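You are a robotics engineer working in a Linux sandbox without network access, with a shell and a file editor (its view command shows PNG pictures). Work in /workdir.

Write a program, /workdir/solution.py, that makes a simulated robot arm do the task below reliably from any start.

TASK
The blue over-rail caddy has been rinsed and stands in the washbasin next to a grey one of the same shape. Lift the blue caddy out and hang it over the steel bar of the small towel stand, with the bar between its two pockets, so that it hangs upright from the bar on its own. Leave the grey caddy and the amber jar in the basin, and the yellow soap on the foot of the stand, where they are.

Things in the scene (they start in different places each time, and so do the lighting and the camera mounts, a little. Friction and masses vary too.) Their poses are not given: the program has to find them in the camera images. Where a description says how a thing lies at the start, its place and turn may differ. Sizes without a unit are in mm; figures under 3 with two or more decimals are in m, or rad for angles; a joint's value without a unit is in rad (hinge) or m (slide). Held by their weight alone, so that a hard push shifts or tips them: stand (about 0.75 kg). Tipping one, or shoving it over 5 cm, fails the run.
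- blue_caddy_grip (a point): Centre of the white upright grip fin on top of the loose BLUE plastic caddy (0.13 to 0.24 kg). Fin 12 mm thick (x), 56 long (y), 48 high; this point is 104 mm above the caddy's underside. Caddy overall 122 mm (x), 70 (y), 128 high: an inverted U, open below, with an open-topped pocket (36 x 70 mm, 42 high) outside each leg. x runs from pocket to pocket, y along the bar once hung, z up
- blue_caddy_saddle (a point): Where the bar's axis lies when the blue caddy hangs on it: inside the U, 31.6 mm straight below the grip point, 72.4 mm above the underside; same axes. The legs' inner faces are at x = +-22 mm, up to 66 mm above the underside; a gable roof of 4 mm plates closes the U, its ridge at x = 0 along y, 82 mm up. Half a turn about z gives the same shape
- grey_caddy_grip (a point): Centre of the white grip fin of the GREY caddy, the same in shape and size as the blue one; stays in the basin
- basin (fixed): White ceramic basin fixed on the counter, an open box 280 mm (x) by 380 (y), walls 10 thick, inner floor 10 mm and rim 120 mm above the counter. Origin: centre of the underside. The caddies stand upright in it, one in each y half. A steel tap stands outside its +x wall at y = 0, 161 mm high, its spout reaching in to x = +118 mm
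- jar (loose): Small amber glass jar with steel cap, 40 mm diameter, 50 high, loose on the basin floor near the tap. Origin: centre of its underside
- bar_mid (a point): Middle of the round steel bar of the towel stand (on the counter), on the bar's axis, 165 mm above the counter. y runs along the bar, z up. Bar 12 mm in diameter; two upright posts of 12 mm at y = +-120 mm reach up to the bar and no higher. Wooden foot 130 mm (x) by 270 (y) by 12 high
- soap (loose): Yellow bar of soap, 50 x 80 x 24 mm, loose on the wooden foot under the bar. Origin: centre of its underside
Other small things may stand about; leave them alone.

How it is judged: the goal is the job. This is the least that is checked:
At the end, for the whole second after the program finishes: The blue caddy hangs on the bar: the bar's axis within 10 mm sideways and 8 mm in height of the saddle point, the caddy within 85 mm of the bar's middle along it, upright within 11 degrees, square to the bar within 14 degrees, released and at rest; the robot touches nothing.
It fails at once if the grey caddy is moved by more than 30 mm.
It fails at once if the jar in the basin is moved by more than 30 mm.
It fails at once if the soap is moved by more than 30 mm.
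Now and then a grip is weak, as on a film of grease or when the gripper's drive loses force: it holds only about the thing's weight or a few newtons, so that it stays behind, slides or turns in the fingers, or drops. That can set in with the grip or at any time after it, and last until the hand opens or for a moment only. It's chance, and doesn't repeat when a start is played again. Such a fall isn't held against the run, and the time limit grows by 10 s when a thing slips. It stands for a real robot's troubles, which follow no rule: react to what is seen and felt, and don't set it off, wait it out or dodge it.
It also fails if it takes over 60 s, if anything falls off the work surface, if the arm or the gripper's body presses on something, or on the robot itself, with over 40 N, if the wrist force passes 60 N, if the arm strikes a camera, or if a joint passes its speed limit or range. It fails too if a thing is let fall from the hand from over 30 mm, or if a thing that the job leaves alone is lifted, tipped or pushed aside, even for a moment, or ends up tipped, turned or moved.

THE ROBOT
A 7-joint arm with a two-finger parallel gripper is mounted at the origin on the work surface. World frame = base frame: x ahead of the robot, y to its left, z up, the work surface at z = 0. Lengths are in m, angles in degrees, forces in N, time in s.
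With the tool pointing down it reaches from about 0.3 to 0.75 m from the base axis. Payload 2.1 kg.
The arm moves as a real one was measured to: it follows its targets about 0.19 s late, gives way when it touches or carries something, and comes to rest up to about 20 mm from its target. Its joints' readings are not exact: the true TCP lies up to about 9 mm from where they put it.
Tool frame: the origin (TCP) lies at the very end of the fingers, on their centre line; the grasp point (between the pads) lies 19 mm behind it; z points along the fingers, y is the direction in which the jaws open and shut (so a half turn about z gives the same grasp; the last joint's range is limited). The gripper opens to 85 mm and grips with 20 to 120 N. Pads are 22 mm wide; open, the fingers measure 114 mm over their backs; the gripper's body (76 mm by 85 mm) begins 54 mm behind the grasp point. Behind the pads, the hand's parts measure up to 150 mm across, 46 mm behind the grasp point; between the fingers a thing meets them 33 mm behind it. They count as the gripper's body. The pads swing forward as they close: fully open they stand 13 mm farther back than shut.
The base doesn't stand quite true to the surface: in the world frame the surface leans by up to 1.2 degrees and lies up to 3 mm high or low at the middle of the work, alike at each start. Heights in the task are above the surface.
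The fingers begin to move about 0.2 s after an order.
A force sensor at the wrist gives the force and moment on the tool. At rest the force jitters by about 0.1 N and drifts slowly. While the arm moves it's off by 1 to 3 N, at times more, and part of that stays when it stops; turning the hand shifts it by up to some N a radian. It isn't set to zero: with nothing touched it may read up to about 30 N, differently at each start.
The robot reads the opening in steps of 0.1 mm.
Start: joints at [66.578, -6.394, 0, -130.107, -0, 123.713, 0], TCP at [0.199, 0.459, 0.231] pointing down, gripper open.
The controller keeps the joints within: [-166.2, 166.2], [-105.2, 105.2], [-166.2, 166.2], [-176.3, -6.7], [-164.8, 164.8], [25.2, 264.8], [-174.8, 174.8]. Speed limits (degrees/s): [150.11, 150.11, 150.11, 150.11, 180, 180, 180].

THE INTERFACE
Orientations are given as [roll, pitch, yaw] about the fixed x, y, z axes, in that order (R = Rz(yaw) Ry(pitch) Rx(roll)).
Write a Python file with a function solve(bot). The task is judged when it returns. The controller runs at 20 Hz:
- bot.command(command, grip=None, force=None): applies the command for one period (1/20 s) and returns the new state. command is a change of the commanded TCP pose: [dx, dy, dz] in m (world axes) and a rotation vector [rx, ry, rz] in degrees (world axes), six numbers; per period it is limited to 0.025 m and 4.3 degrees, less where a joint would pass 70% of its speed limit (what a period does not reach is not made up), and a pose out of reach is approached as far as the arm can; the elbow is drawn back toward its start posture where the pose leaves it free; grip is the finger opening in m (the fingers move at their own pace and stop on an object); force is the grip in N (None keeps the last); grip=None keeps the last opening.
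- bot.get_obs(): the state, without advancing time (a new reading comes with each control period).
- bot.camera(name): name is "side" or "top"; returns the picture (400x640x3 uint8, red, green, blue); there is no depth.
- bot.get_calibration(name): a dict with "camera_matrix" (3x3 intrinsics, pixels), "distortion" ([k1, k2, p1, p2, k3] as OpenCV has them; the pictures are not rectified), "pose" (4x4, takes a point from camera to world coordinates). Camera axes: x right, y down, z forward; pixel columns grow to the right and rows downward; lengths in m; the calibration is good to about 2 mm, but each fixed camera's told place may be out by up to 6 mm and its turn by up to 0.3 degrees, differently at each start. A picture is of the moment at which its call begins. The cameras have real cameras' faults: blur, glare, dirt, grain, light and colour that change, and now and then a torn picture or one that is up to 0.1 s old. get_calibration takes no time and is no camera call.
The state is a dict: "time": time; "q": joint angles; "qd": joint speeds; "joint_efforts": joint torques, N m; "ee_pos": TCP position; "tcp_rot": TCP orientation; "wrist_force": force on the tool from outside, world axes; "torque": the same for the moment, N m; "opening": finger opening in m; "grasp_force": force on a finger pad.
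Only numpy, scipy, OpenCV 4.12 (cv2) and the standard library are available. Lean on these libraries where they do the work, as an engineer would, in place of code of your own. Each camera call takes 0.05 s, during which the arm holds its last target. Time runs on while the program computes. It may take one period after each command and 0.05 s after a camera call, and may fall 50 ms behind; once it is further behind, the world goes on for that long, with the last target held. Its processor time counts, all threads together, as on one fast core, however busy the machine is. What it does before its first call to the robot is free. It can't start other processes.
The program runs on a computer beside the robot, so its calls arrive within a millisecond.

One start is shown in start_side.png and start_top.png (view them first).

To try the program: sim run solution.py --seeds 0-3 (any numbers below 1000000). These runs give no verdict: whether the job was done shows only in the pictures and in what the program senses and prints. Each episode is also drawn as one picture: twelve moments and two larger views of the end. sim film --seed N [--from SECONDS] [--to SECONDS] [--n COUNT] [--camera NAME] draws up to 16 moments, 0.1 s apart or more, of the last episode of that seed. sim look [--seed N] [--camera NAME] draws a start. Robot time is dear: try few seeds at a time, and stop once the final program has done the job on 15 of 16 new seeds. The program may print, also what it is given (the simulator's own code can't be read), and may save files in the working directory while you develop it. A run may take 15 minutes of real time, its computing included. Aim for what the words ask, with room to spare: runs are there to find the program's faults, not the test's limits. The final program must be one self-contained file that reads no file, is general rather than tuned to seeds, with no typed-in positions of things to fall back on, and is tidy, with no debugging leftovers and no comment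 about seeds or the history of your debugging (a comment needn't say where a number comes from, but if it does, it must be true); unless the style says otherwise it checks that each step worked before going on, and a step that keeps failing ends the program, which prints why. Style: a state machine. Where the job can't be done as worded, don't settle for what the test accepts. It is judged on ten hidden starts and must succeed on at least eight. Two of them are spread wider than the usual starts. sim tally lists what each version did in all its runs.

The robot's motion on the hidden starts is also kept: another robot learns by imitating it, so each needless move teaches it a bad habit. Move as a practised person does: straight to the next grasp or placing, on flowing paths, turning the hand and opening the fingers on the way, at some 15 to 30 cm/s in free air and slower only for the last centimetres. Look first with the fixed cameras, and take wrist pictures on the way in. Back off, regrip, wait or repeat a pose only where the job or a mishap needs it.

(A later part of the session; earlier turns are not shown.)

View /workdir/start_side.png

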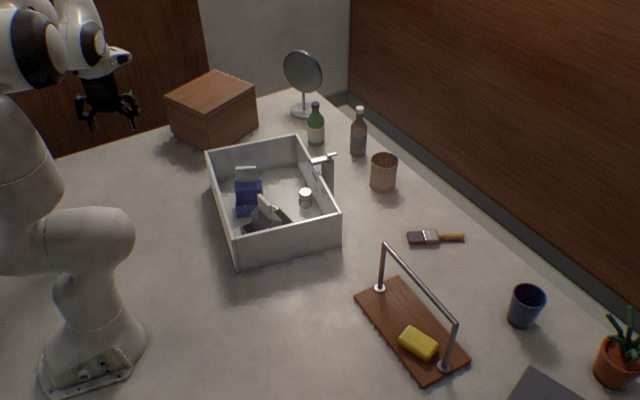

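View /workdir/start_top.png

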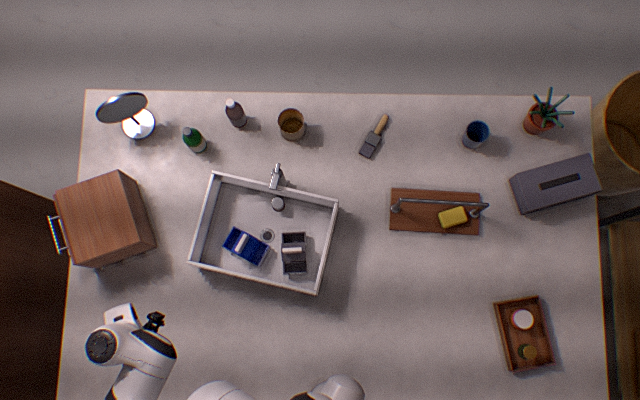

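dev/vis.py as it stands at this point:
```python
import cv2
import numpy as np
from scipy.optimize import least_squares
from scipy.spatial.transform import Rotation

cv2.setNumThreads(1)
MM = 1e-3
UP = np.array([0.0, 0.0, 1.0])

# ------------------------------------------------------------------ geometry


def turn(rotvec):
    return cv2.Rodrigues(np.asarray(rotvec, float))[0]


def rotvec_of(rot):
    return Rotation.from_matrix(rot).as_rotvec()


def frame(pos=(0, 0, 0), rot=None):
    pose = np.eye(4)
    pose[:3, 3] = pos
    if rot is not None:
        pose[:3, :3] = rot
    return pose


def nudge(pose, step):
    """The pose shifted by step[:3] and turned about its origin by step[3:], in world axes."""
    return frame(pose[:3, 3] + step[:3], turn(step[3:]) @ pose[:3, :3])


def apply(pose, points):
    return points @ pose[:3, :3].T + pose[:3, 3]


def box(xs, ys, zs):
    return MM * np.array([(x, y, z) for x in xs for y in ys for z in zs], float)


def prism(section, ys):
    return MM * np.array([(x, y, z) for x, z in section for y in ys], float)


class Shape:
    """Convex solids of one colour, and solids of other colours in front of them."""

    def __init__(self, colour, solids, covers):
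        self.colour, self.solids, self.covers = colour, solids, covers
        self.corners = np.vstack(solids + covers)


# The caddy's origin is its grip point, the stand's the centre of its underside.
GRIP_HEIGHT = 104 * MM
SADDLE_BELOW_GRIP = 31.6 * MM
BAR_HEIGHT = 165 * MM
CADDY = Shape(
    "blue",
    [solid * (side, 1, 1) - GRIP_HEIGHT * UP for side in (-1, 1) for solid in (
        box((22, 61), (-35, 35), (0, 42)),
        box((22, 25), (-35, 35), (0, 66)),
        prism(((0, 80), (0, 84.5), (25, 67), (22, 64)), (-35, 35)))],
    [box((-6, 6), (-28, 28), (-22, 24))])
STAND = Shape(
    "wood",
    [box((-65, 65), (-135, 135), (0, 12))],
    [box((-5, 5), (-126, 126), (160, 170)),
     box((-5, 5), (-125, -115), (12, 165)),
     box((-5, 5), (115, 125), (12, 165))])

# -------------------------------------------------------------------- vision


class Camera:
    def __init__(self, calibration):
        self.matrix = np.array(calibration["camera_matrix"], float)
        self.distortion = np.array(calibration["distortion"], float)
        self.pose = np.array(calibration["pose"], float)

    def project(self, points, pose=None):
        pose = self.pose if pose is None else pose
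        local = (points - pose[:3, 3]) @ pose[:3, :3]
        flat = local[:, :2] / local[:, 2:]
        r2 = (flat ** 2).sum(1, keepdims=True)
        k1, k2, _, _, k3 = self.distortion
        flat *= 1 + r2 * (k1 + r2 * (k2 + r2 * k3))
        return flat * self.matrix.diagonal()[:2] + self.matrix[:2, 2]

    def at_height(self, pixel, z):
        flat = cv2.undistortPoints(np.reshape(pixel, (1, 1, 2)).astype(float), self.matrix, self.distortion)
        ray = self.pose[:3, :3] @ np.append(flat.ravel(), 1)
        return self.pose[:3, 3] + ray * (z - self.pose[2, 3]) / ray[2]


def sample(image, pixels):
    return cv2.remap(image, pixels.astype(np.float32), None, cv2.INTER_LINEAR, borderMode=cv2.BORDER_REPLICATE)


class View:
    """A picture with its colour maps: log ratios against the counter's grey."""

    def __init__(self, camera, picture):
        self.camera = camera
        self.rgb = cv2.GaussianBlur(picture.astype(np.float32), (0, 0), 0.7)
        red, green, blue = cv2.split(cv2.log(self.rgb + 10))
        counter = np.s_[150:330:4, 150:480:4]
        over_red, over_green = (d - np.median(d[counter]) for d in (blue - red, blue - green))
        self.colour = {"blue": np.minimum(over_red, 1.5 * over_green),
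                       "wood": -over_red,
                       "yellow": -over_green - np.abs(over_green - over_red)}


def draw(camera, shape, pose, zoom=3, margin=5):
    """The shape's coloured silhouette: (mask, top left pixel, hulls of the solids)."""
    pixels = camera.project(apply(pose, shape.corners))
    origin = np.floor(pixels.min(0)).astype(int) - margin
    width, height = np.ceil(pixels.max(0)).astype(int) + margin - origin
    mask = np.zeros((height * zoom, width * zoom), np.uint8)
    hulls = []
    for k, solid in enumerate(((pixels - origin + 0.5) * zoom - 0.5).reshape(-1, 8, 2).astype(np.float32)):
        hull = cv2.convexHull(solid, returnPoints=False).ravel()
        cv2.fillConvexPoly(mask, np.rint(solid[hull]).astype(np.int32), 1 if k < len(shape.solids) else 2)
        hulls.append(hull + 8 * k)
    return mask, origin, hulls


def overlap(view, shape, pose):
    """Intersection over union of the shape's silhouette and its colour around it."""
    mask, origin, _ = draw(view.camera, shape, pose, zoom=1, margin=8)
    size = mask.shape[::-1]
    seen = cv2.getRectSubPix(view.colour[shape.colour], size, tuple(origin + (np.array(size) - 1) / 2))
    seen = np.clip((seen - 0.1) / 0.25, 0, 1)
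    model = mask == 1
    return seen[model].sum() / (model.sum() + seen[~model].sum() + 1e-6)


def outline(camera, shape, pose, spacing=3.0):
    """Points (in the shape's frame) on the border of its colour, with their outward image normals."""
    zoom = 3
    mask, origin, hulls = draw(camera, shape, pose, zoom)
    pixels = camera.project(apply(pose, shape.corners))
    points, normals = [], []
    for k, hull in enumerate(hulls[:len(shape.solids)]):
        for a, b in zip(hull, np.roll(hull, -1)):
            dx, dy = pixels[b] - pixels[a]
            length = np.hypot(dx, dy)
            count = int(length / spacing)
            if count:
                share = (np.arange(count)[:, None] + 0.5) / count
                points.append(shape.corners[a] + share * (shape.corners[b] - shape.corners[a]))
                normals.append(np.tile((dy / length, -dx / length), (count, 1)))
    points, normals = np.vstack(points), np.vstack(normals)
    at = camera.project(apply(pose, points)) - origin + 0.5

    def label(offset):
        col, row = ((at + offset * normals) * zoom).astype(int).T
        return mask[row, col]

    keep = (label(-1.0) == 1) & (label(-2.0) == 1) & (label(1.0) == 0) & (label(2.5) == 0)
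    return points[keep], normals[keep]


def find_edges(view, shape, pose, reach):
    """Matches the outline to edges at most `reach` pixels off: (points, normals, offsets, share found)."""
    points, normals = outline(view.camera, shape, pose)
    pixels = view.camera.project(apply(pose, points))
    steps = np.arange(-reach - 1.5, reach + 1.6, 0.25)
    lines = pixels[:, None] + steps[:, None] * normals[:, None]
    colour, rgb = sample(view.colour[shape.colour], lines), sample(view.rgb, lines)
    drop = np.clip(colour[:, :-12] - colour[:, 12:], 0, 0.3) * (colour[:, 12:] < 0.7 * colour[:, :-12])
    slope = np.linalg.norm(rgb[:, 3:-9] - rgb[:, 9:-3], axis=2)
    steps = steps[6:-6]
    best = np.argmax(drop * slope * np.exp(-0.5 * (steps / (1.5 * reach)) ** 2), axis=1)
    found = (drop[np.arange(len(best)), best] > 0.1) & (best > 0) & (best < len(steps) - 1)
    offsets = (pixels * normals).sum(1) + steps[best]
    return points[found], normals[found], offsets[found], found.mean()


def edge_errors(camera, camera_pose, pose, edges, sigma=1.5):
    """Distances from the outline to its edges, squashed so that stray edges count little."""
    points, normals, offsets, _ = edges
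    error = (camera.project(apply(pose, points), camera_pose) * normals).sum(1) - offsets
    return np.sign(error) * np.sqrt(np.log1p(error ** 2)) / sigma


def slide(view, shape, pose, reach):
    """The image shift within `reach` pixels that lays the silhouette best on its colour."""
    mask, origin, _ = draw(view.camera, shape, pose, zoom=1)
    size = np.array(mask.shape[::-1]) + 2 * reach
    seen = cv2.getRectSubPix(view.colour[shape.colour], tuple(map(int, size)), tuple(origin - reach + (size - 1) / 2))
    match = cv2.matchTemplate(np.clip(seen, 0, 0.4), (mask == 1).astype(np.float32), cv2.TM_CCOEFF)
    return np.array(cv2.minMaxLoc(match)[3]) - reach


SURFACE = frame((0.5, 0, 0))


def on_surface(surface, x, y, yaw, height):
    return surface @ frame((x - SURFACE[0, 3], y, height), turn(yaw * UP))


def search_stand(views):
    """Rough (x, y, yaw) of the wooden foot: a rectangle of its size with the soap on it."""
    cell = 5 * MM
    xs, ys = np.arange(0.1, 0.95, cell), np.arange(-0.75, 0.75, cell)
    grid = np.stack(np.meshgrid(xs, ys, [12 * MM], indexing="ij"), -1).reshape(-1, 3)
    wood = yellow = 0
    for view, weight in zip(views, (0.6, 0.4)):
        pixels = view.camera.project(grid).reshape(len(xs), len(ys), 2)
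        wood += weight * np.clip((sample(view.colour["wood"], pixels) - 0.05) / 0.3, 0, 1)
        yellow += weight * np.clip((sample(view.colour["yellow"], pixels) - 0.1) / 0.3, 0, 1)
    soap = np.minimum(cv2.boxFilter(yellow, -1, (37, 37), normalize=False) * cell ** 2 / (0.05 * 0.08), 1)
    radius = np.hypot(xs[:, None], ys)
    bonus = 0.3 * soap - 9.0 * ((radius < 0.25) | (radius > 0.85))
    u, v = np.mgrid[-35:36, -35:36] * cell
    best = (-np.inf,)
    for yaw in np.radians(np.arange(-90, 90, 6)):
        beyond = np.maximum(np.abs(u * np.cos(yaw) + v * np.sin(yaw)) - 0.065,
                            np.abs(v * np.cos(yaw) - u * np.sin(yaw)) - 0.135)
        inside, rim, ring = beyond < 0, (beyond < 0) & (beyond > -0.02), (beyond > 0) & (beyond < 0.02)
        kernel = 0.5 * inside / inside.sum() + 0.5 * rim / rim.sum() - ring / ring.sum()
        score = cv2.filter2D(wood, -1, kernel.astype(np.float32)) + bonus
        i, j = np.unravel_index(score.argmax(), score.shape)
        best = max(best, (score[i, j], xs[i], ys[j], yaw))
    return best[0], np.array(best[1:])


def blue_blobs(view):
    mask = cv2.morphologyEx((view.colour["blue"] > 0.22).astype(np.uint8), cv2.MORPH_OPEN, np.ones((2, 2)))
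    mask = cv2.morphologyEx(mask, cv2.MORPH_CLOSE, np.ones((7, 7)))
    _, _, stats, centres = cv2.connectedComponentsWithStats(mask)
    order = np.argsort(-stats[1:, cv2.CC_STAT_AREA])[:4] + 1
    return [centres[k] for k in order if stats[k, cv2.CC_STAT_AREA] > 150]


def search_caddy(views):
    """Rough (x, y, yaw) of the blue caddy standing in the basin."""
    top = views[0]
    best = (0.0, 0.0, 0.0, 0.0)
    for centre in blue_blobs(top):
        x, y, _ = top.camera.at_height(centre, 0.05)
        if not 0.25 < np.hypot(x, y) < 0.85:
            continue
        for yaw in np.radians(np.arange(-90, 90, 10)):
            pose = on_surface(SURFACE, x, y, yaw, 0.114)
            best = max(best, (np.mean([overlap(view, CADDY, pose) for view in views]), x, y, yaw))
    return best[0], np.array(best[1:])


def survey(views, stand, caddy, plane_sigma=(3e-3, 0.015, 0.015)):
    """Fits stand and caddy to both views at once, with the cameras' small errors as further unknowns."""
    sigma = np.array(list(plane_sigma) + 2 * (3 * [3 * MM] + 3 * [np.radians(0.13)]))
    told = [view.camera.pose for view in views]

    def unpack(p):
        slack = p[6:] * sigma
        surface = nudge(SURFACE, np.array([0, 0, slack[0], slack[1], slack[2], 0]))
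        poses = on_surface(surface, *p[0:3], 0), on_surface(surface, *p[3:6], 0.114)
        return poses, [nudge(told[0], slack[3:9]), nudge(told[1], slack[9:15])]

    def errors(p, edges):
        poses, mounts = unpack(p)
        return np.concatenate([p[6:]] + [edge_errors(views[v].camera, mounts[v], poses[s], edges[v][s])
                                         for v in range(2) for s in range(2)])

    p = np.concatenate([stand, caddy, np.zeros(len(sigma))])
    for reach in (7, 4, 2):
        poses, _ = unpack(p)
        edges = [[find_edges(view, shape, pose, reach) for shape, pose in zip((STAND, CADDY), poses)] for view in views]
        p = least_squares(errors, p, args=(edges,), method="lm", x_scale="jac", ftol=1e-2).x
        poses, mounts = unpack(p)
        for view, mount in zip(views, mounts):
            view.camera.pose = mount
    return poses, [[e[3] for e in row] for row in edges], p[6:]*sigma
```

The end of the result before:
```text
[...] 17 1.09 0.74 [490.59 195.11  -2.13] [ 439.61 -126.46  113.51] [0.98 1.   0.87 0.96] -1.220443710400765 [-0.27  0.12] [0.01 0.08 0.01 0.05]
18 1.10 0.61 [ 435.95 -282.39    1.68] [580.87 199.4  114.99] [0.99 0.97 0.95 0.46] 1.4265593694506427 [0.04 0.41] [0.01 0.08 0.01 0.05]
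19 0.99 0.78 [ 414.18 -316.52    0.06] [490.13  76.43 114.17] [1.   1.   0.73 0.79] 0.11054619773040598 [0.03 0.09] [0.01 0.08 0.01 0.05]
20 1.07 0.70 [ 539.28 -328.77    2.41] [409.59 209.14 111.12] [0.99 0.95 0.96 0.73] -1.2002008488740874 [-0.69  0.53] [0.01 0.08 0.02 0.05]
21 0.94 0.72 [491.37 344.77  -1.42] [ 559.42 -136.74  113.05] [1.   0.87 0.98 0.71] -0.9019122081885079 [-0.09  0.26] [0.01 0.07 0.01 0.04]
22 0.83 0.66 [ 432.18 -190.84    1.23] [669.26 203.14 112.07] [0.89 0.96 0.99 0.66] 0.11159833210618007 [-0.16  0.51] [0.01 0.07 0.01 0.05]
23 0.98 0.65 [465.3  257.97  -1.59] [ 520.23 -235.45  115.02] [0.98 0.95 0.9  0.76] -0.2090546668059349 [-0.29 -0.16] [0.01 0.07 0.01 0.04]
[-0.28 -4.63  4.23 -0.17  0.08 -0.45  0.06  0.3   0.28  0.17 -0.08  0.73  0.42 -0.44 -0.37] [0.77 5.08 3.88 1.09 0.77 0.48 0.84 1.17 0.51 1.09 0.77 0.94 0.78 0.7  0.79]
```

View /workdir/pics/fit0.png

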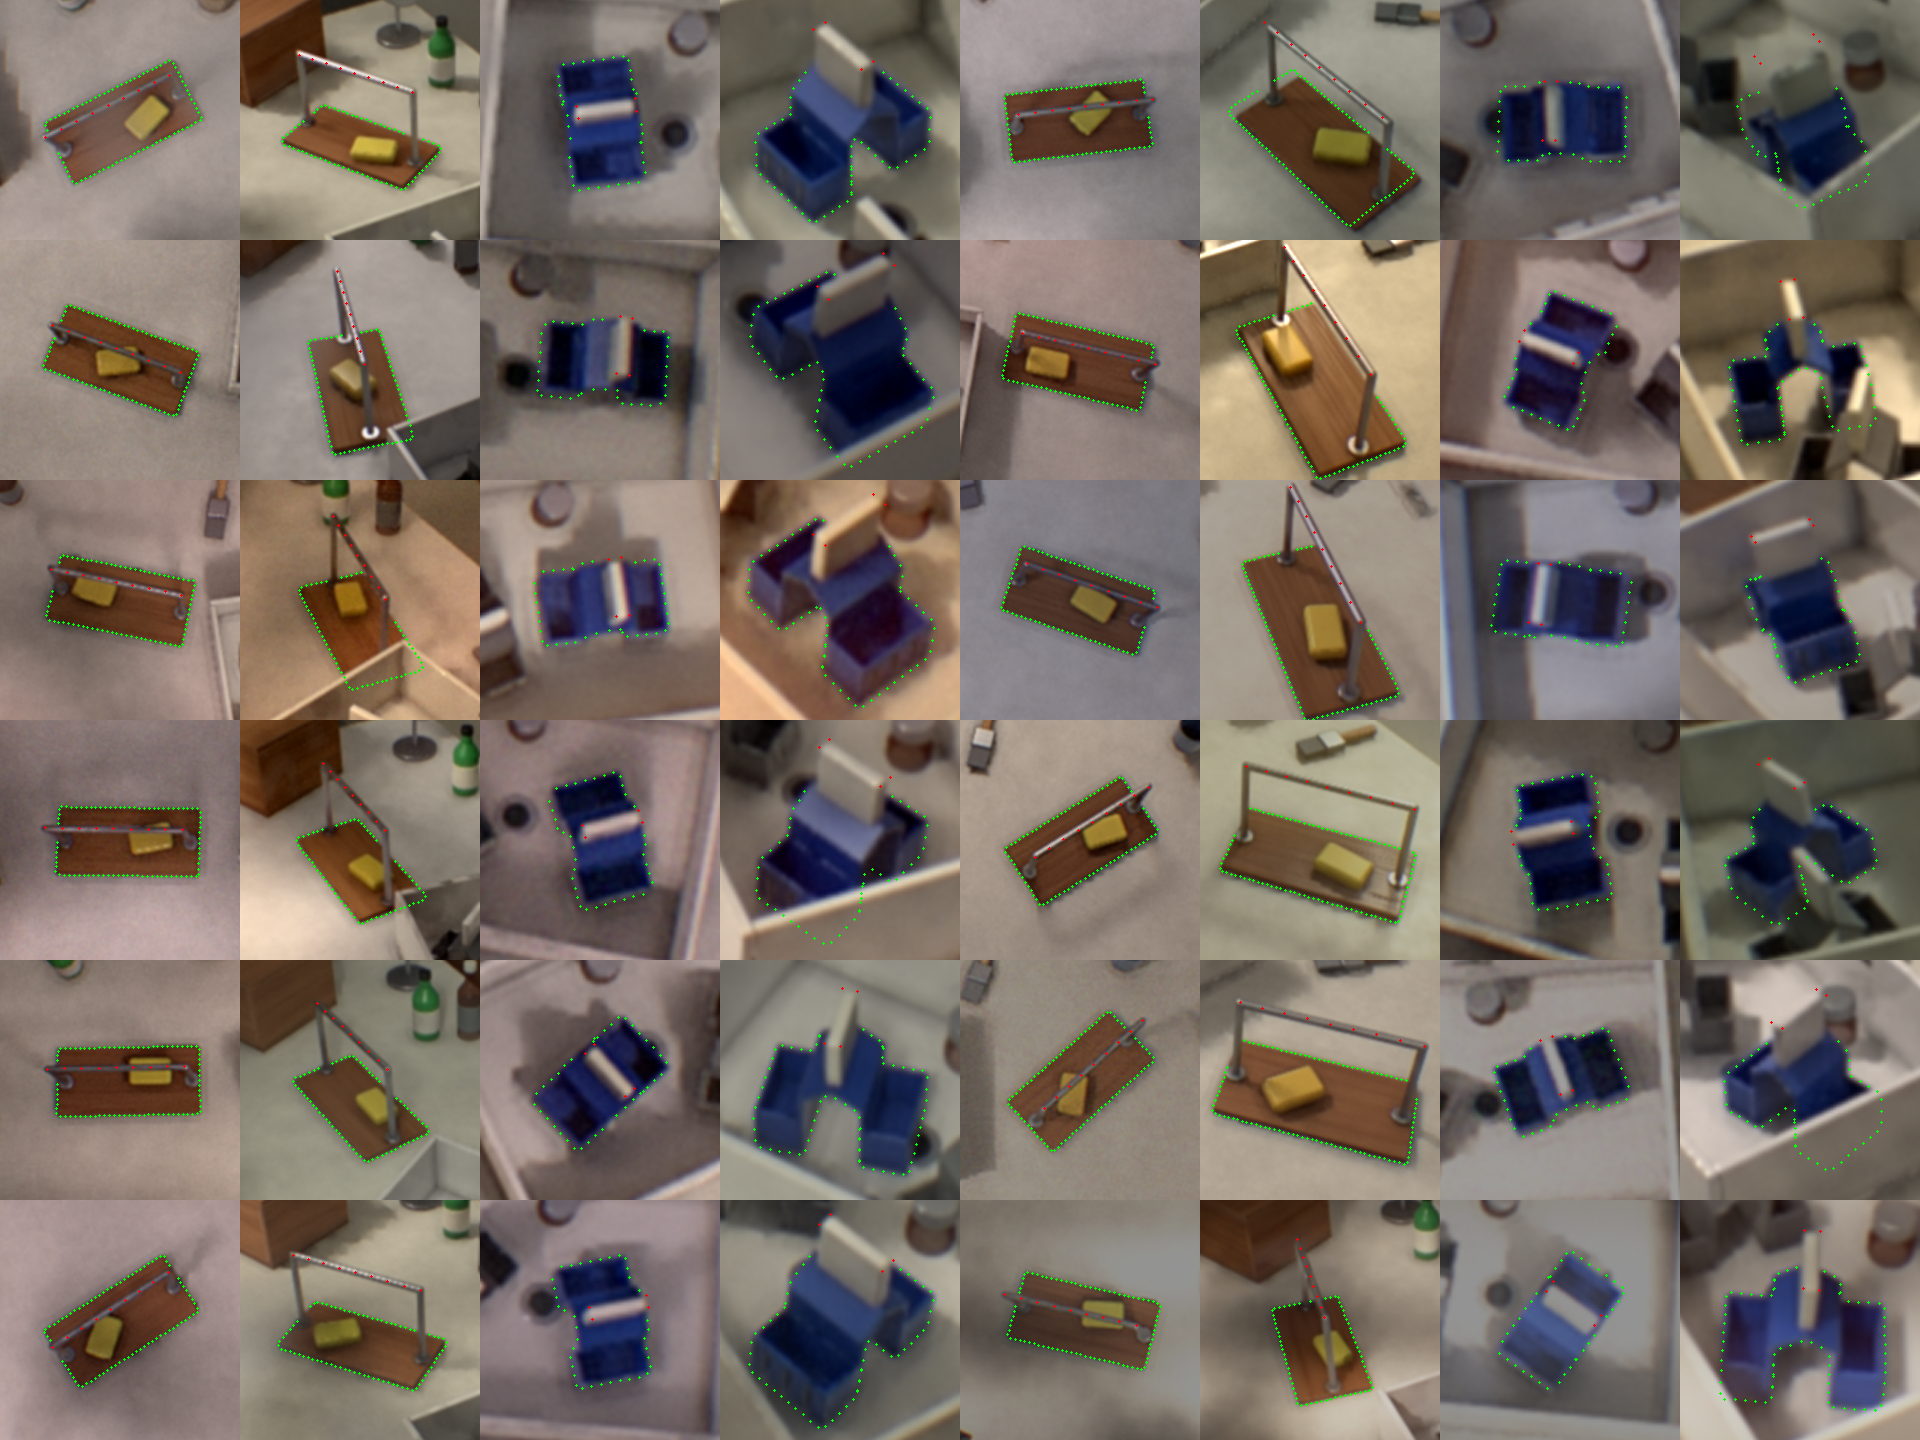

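```bash
cd /workdir; python3 - <<'E'
s=open('dev/vis.py').read()
s=s.replace("def edge_errors(camera, camera_pose, pose, edges, sigma=1.5):","def edge_errors(camera, camera_pose, pose, edges, scale, sigma=1.5):")
s=s.replace("return np.sign(error) * np.sqrt(np.log1p(error ** 2)) / sigma","return np.sign(error) * scale * np.sqrt(np.log1p((error / scale) ** 2)) / sigma")
s=s.replace("def errors(p, edges):","def errors(p, edges, scale):").replace("poses[s], edges[v][s])","poses[s], edges[v][s], scale)")
s=s.replace("for reach in (7, 4, 2):","for reach, scale in ((9, 5), (6, 2.5), (4, 1.2), (2, 0.8)):").replace("args=(edges,)","args=(edges, scale)").replace("ftol=1e-2","ftol=1e-3")
open('dev/vis.py','w').write(s)
E
OMP_NUM_THREADS=1 python3 dev/tv.py
python3 - <<'E'
import pickle,numpy as np,cv2
# frame-to-frame differences: torn pictures
for i in range(24):
    d=pickle.load(open('/workdir/data/g%03d.pkl'%i,'rb'))
    r=[]
    for n in('top','side'):
        a=[cv2.GaussianBlur(x.astype(np.float32).mean(2),(0,0),1.5) for x in d[n]]
        a=[x/x.mean() for x in a]; m=np.median(a,0)
        r+=[round(float(np.percentile(abs(x-m),99.5)),2) for x in a]
    print(i,r)
E
```

View /workdir/pics/fit12.png

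```text
0 0.86 0.81 [577.32 312.41  -3.32] [ 495.76 -104.38  113.43] [0.95 1.   0.99 1.  ] -1.2006812840244399 [-0.34  0.2 ] [0.02 0.08 0.01 0.06]
1 1.05 0.67 [ 518.4  -150.58   -2.77] [440.43 236.25 109.96] [0.99 1.   1.   0.53] -3.2754790821758655 [-0.2   0.05] [0.01 0.07 0.01 0.09]
2 1.10 0.74 [482.43 141.01   0.35] [ 552.84 -351.53  114.86] [0.99 0.82 0.87 0.84] 0.5103252655222682 [-0.11  0.38] [0.01 0.07 0.01 0.07]
3 1.08 0.72 [ 543.37 -253.07    3.6 ] [498.21 198.58 110.1 ] [0.99 1.   0.9  0.74] -0.5979912545950133 [-0.96  0.05] [0.01 0.07 0.01 0.07]
4 1.05 0.72 [645.74 111.64  -0.15] [ 518.13 -305.98  113.45] [0.99 1.   0.59 0.8 ] -0.5666724431934889 [ 0.01 -0.16] [0.01 0.07 0.01 0.06]
5 1.09 0.71 [ 549.71 -282.19    0.65] [414.65 376.99 112.37] [1.   1.   0.99 1.  ] -0.3598042596061794 [-0.24  0.21] [0.01 0.08 0.01 0.07]
6 1.18 0.61 [536.71 296.45  -2.53] [ 571.81 -214.74  115.73] [0.99 0.84 0.86 0.61] 0.12011544597545167 [-0.49  0.19] [0.01 0.08 0.01 0.07]
7 1.01 0.73 [ 636.18 -224.59    1.18] [381.42 358.5  112.77] [1.   0.85 1.   0.9 ] 0.3938533042970574 [-0.33  0.21] [0.01 0.08 0.01 0.08]
8 1.08 0.79 [536.72 278.17  -3.72] [ 475.99 -156.9   114.29] [0.99 0.97 1.   0.96] -1.1749999985048496 [-0.48  0.37] [0.01 0.08 0.01 0.07]
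9 0.99 0.64 [ 577.75 -285.45    1.11] [535.48  93.25 112.68] [0.99 1.   0.97 0.59] -0.2861506585768689 [-0.43  0.56] [0.01 0.08 0.01 0.07]
10 1.08 0.75 [500.75 246.6    0.16] [ 532.39 -302.34  114.66] [0.97 0.87 0.99 0.91] 0.43536456605823853 [-0.06  0.19] [0.01 0.08 0.01 0.08]
11 1.03 0.62 [466.9  288.69  -0.74] [ 537.27 -238.49  116.3 ] [0.99 1.   0.98 0.89] 0.9490462709094336 [-0.37  0.29] [0.01 0.08 0.01 0.07]
12 1.01 0.68 [ 508.67 -159.56    1.48] [531.43 386.57 110.2 ] [0.99 0.85 0.99 0.76] -0.07943774638919024 [-0.56 -0.05] [0.01 0.07 0.01 0.08]
13 0.97 0.73 [ 614.07 -203.89   -0.18] [361.29 331.94 111.78] [0.97 0.9  0.99 0.92] -0.9094107100179808 [-0.29  0.15] [0.01 0.07 0.01 0.08]
14 1.04 0.74 [ 669.2  -230.36   -0.67] [550.49 342.79 110.27] [0.99 0.88 0.98 0.85] -0.7997724501441135 [-0.41  0.52] [0.01 0.08 0.01 0.07]
15 1.13 0.78 [583.69 235.53  -3.02] [ 423.46 -301.75  114.39] [0.97 1.   1.   0.86] -1.4494266592380927 [-0.27  0.33] [0.01 0.08 0.01 0.07]
16 1.14 0.75 [ 447.87 -224.25    2.7 ] [493.12 232.65 113.62] [0.99 0.87 0.97 0.93] 0.9494522242757075 [-0.34  0.46] [0.01 0.07 0.01 0.07]
17 1.09 0.74 [490.42 195.08  -2.02] [ 439.54 -126.45  113.67] [0.98 1.   0.87 0.96] -1.1039657331075325 [-0.28  0.15] [0.01 0.07 0.01 0.06]
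18 1.10 0.61 [ 436.14 -282.21    0.86] [580.84 199.44 115.43] [0.99 0.97 0.95 0.44] 1.2990737331790116 [0.15 0.28] [0.01 0.07 0.01 0.07]
19 0.99 0.78 [ 414.28 -316.46   -0.04] [490.14  76.43 114.11] [1.   1.   0.72 0.79] 0.028840600200848443 [0.04 0.12] [0.01 0.07 0.01 0.07]
20 1.07 0.70 [ 539.26 -328.96    2.48] [409.72 208.83 111.09] [0.99 0.92 0.96 0.71] -1.1689217241782268 [-0.7  0.5] [0.01 0.07 0.01 0.07]
21 0.94 0.72 [491.58 345.03  -1.84] [ 559.35 -136.61  112.98] [1.   0.87 0.98 0.73] -1.0574926356533496 [-0.14  0.28] [0.01 0.07 0.01 0.06]
22 0.83 0.66 [ 432.24 -190.65    1.05] [669.25 203.45 111.94] [0.87 0.96 0.99 0.61] -0.03281618592547245 [-0.14  0.52] [0.01 0.07 0.01 0.08]
23 0.98 0.65 [465.27 257.81  -1.56] [ 520.28 -235.41  114.98] [0.98 0.97 0.9  0.76] -0.21751075062864839 [-0.28 -0.13] [0.01 0.07 0.01 0.07]
[-0.4  -5.24  4.11 -0.15 -0.03 -0.4  -0.05  0.26  0.26  0.15  0.03  0.8   0.52 -0.44 -0.33] [0.96 4.12 3.4  1.13 0.92 0.45 1.   1.2  0.52 1.13 0.92 1.03 0.91 0.7  0.83]
0 [0.02, 0.02, 0.02, 0.02, 0.02, 0.01, 0.01, 0.01]
1 [0.02, 0.01, 0.01, 0.01, 0.06, 0.03, 0.03, 0.06]
2 [0.07, 0.04, 0.04, 0.07, 0.01, 0.01, 0.01, 0.01]
3 [0.02, 0.01, 0.02, 0.02, 0.01, 0.02, 0.01, 0.01]
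4 [0.11, 0.06, 0.07, 0.11, 0.07, 0.04, 0.04, 0.07]
5 [0.04, 0.01, 0.01, 0.01, 0.01, 0.01, 0.01, 0.01]
6 [0.09, 0.06, 0.05, 0.09, 0.15, 0.07, 0.07, 0.15]
7 [0.02, 0.02, 0.02, 0.02, 0.05, 0.03, 0.03, 0.06]
8 [0.21, 0.13, 0.1, 0.21, 0.01, 0.01, 0.02, 0.01]
9 [0.03, 0.05, 0.04, 0.03, 0.03, 0.02, 0.02, 0.03]
10 [0.01, 0.01, 0.01, 0.01, 0.2, 0.1, 0.1, 0.19]
11 [0.24, 0.14, 0.14, 0.25, 0.39, 0.23, 0.23, 0.4]
12 [0.01, 0.02, 0.01, 0.02, 0.23, 0.12, 0.11, 0.22]
13 [0.03, 0.03, 0.03, 0.03, 0.01, 0.01, 0.01, 0.01]
14 [0.3, 0.15, 0.15, 0.29, 0.03, 0.03, 0.02, 0.03]
15 [0.01, 0.01, 0.02, 0.02, 0.05, 0.03, 0.03, 0.06]
16 [0.02, 0.02, 0.02, 0.02, 0.01, 0.01, 0.01, 0.01]
17 [0.09, 0.05, 0.05, 0.09, 0.05, 0.03, 0.03, 0.05]
18 [0.01, 0.01, 0.01, 0.04, 0.01, 0.01, 0.01, 0.01]
19 [0.01, 0.01, 0.01, 0.01, 0.01, 0.01, 0.01, 0.01]
20 [0.53, 0.29, 0.29, 0.54, 0.01, 0.01, 0.01, 0.01]
21 [0.03, 0.02, 0.02, 0.03, 0.03, 0.03, 0.03, 0.03]
22 [0.32, 0.18, 0.17, 0.32, 0.02, 0.01, 0.01, 0.02]
23 [0.01, 0.01, 0.01, 0.01, 0.04, 0.02, 0.02, 0.04]
```

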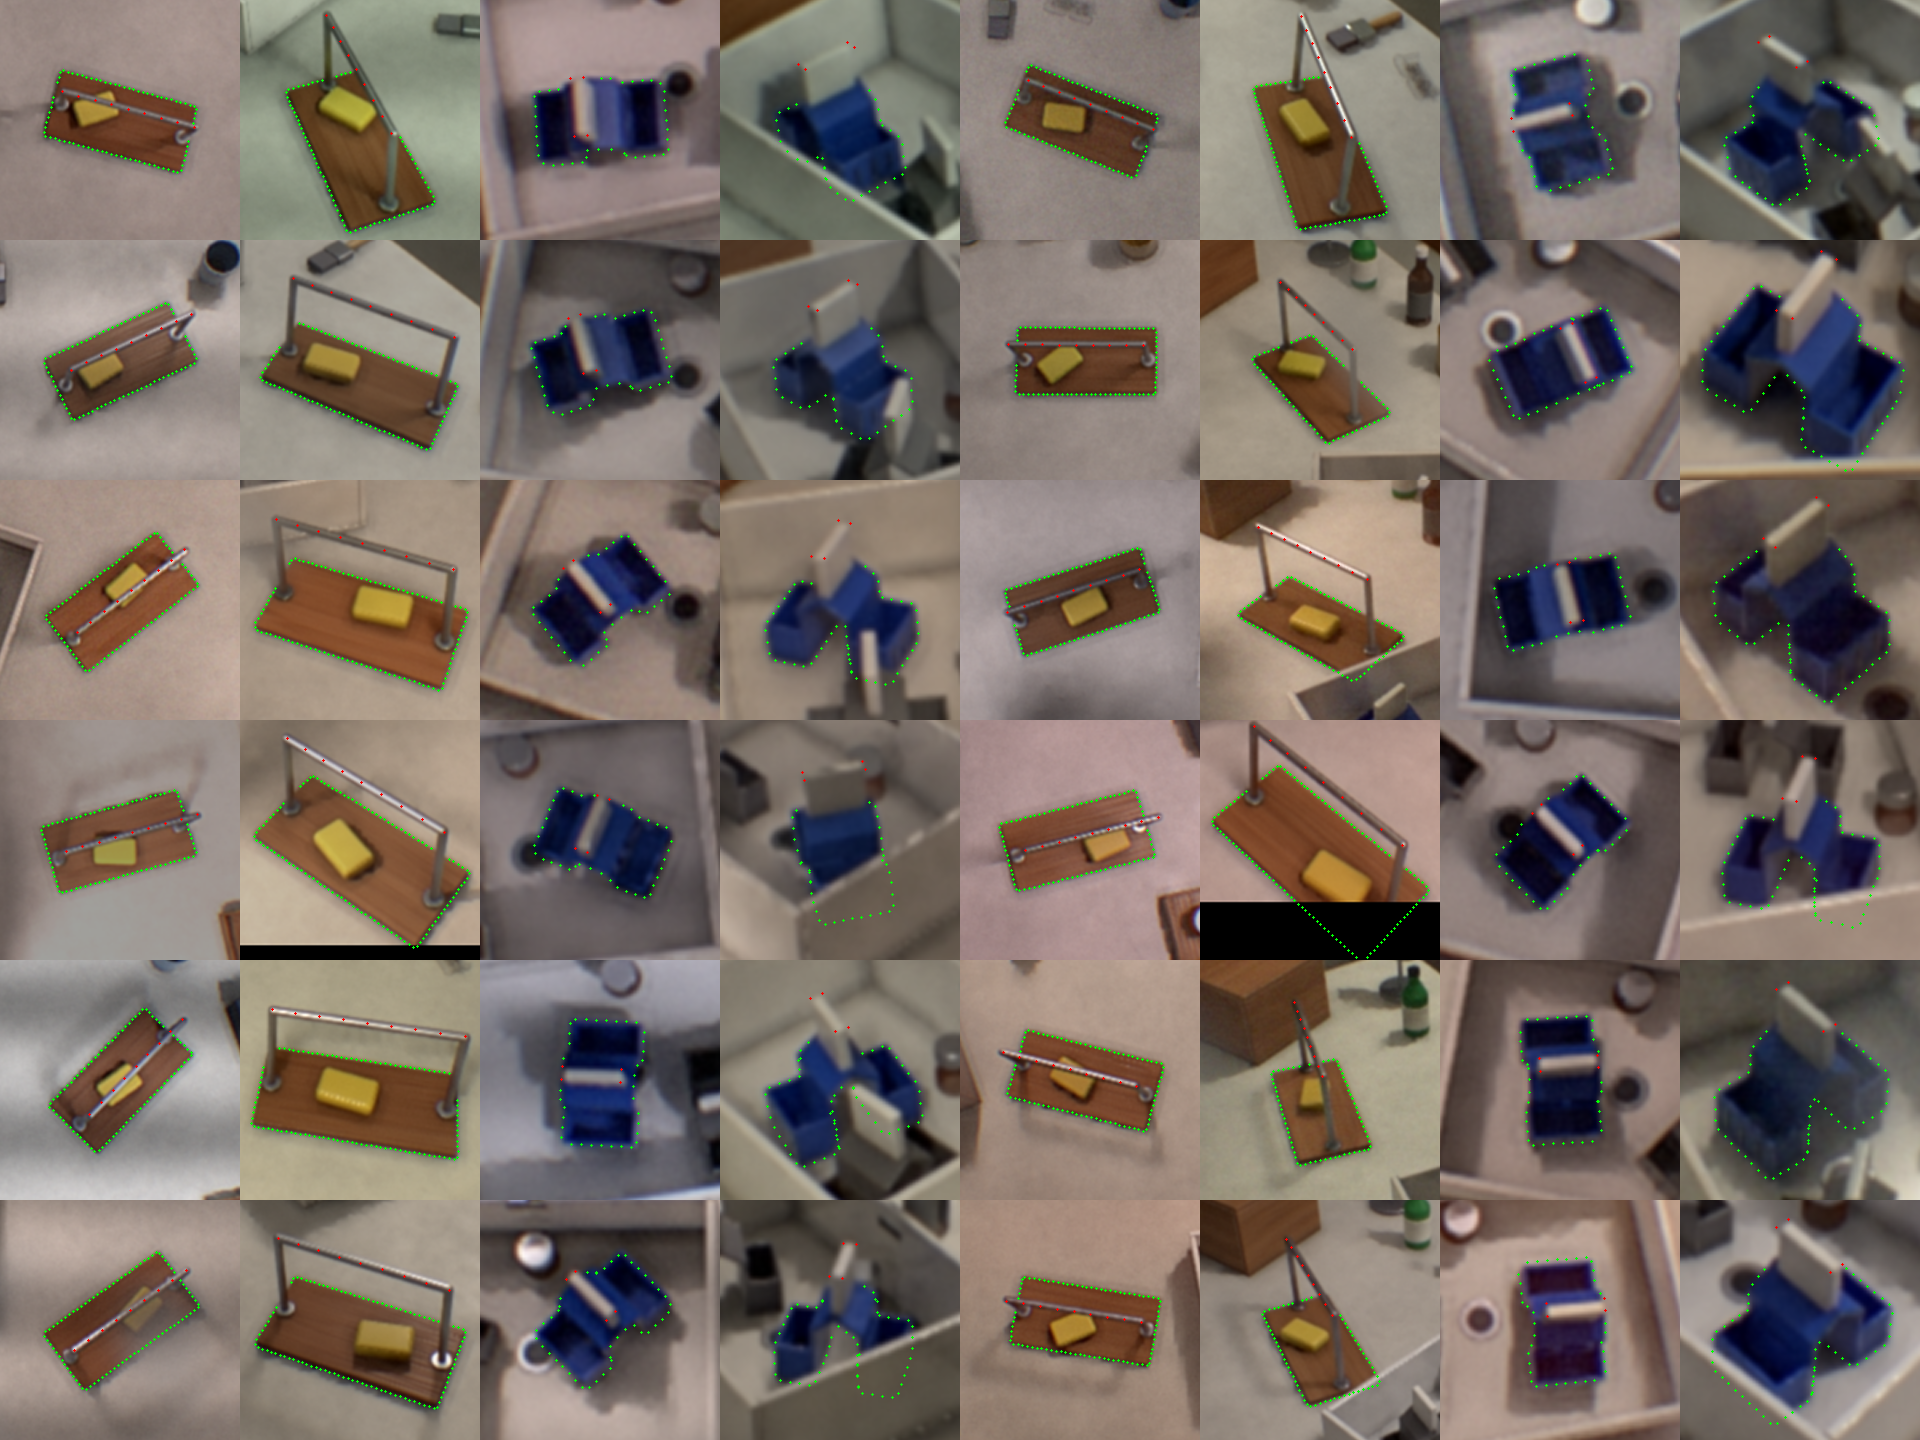

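```bash
cd /workdir; mkdir -p logs; cat dev/vis.py > dev/exp.py; cat >> dev/exp.py <<'E'

import pickle
def ease(s):
    s=min(max(s,0),1); return s**3*(10-15*s+6*s*s)
def solve(bot):
    views=[View(Camera(bot.get_calibration(n)),bot.camera(n)) for n in ('top','side')]
    _,st=search_stand(views); _,ca=search_caddy(views)
    (stand,caddy),q,_=survey(views,st,ca)
    o=bot.get_obs(); log=[]; pics=[]
    print('t',o['time'])
    o=bot.command(np.zeros(6)); print('t',o['time'])
    ref=np.append(o['ee_pos'],o['tcp_rot'][2]); 
    S={'ref':ref,'o':o}
    def run(moves,T,tag,grip=None,force=None,stop=None):
        r0=S['ref'].copy()
        for k in range(1,int(T*20)+1):
            r=r0+sum(np.array(d)*ease((k/20-a)/b) for a,b,d in moves)
            d=r-S['ref']; S['ref']=r
            o=bot.command([*d[:3],0,0,d[3]],grip,force); S['o']=o
            log.append((tag,r.copy(),o))
            if stop and stop(o): break
    def snap(): pics.append((S['o'],bot.camera('side'),bot.camera('top')))
    yaw=lambda P: np.degrees(np.arctan2(P[1,0],P[0,0]))
    near=lambda a,b:b+(a-b+90)%180-90
    g=caddy[:3,3]+[0,0,-0.008]; az=np.degrees(np.arctan2(g[1],g[0]))
    gy=near(yaw(caddy)+90,az)
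    d=g-ref[:3]; T=np.hypot(*d[:2])/0.17+.3
    run([(0,T,[d[0],d[1],0,gy-ref[3]]),(T-.4,.8,[0,0,d[2]+0.06,0])],T+1.5,'go',0.055)
    e=g+[0,0,.06]-S['o']['ee_pos']; print('err',e*1e3,S['o']['tcp_rot'],gy)
    run([(0,.4,[*e,0])],1.2,'fix'); e=g+[0,0,.06]-S['o']['ee_pos']; print('err',e*1e3)
    run([(0,.8,[0,0,-.06,0])],1.5,'down'); e=g-S['o']['ee_pos']; print('err',e*1e3); snap()
    run([],1.2,'close',0.0,50); snap()
    z0=S['o']['ee_pos'][2]
    run([(0,1.2,[0,0,.2,0])],2,'lift'); snap()
    b=apply(stand,np.array([0,0,BAR_HEIGHT])); az=np.degrees(np.arctan2(b[1],b[0]))
    hy=near(yaw(stand)+90,gy+az-np.degrees(np.arctan2(g[1],g[0])))
    d=b-S['ref'][:3]; T=np.hypot(*d[:2])/0.17+.3
    run([(0,T,[d[0],d[1],0,hy-gy])],T+1,'carry')
    e=b-S['o']['ee_pos'];e[2]=0; print('err',e*1e3,S['o']['tcp_rot'],hy)
    run([(0,.4,[*e,0])],1.2,'fix'); e=b-S['o']['ee_pos']; print('err',e*1e3); snap()
    zt=b[2]+.0316-0.008
    run([(0,1,[0,0,zt+.02-S['o']['ee_pos'][2],0])],1.3,'lower'); snap()
    f0=S['o']['wrist_force'][2]
    run([(0,3,[0,0,-.045,0])],3,'touch',stop=lambda o:o['wrist_force'][2]-f0>5)
    run([],.6,'hold'); print('contact',(S['o']['ee_pos']-[b[0],b[1],zt])*1e3); snap()
    run([],1,'open',.05); run([(0,.8,[0,0,.08,0])],1.2,'up'); snap()
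    k='%d'%(abs(bot.get_calibration('top')['pose'][0,3])*1e4)
    pickle.dump(dict(log=log,pics=pics,cams=[(v.camera.matrix,v.camera.distortion,v.camera.pose) for v in views],stand=stand,caddy=caddy),open('/workdir/logs/e%s.pkl'%k,'wb')); print(k)
E
sim run dev/exp.py --seeds 0-2; ls pics logs
```

```text
seed 0: ran (24.55 s, 0.1 s of it while the program computed)
  peaks (forces smoothed over 0.04 s; joint_speed as a share of its limit): {'wrist_N': 4.08, 'joint_speed': 0.27}
  printed:
    t 0.2
    t 0.25
    err [2.01382955 2.48145103 2.9430388 ] [178.49891349  -0.46321209 -82.05626026] -82.82744168847698
    err [ 1.41921395 -0.26973762  2.9772013 ]
    err [ 0.8185024  -0.74275724  0.28442961]
    err [-1.4625419   3.04741161  0.        ] [-179.78412804   -0.46703338  -62.36936394] -63.007454303365094
    err [  -0.73341476    0.66004623 -137.85216093]
    contact [-0.06408685 -0.32613166  0.68995883]
    2632
seed 1: ran (22.64 s, 0.14 s of it while the program computed)
  peaks (forces smoothed over 0.04 s; joint_speed as a share of its limit): {'wrist_N': 5.09, 'joint_speed': 0.27}
  printed:
    t 0.2417
    t 0.2917
    err [-0.54361639  3.74585665  2.76508971] [178.77010281   0.73071475   1.90796786] 0.8284366596626
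    err [1.09510371 0.61664529 2.73997336]
    err [1.11625249 0.13724655 0.20772724]
    err [1.22658126 2.88167162 0.        ] [-179.9370023    -0.92702588  -83.6013135 ] -84.83428311291564
    err [ 2.73260181e-01 -6.44034999e-02 -1.35250509e+02]
    contact [0.07107952 0.82805988 0.71315816]
    2458
seed 2: ran (26.32 s, 0.12 s of it while the program computed)
  peaks (forces smoothed over 0.04 s; joint_speed as a share of its limit): {'wrist_N': 4.78, 'joint_speed': 0.23}
  printed:
    t 0.2167
    t 0.2667
    err [-0.16869272 -1.51992318  6.73774797] [-179.20717645    0.8458672    -3.70555857] -4.605490397056315
    err [-0.72924815  0.08051163  0.45380621]
    err [ 0.81788087 -0.78230252 -2.50329588]
    err [ 1.9595661  -0.09884708  0.        ] [-178.63159302    0.67166621   70.1301977 ] 70.79625536775941
    err [   2.07228599   -0.54658139 -145.95789935]
    contact [0.11527917 0.0546298  1.05552472]
    2573
seed 0 drawn, picture: /workdir/pics/film_29_0.png
seed 1 drawn, picture: /workdir/pics/film_29_1.png
seed 2 drawn, picture: /workdir/pics/film_29_2.png
3 run
logs:
e2458.pkl
e2573.pkl
e2632.pkl

pics:
f_side.png
f_top.png
film_29_0.png
film_29_1.png
film_29_2.png
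fit0.png
fit12.png
look_1.png
sheet_side0.png
sheet_side12.png
sheet_top0.png
sheet_top12.png
z.png
```

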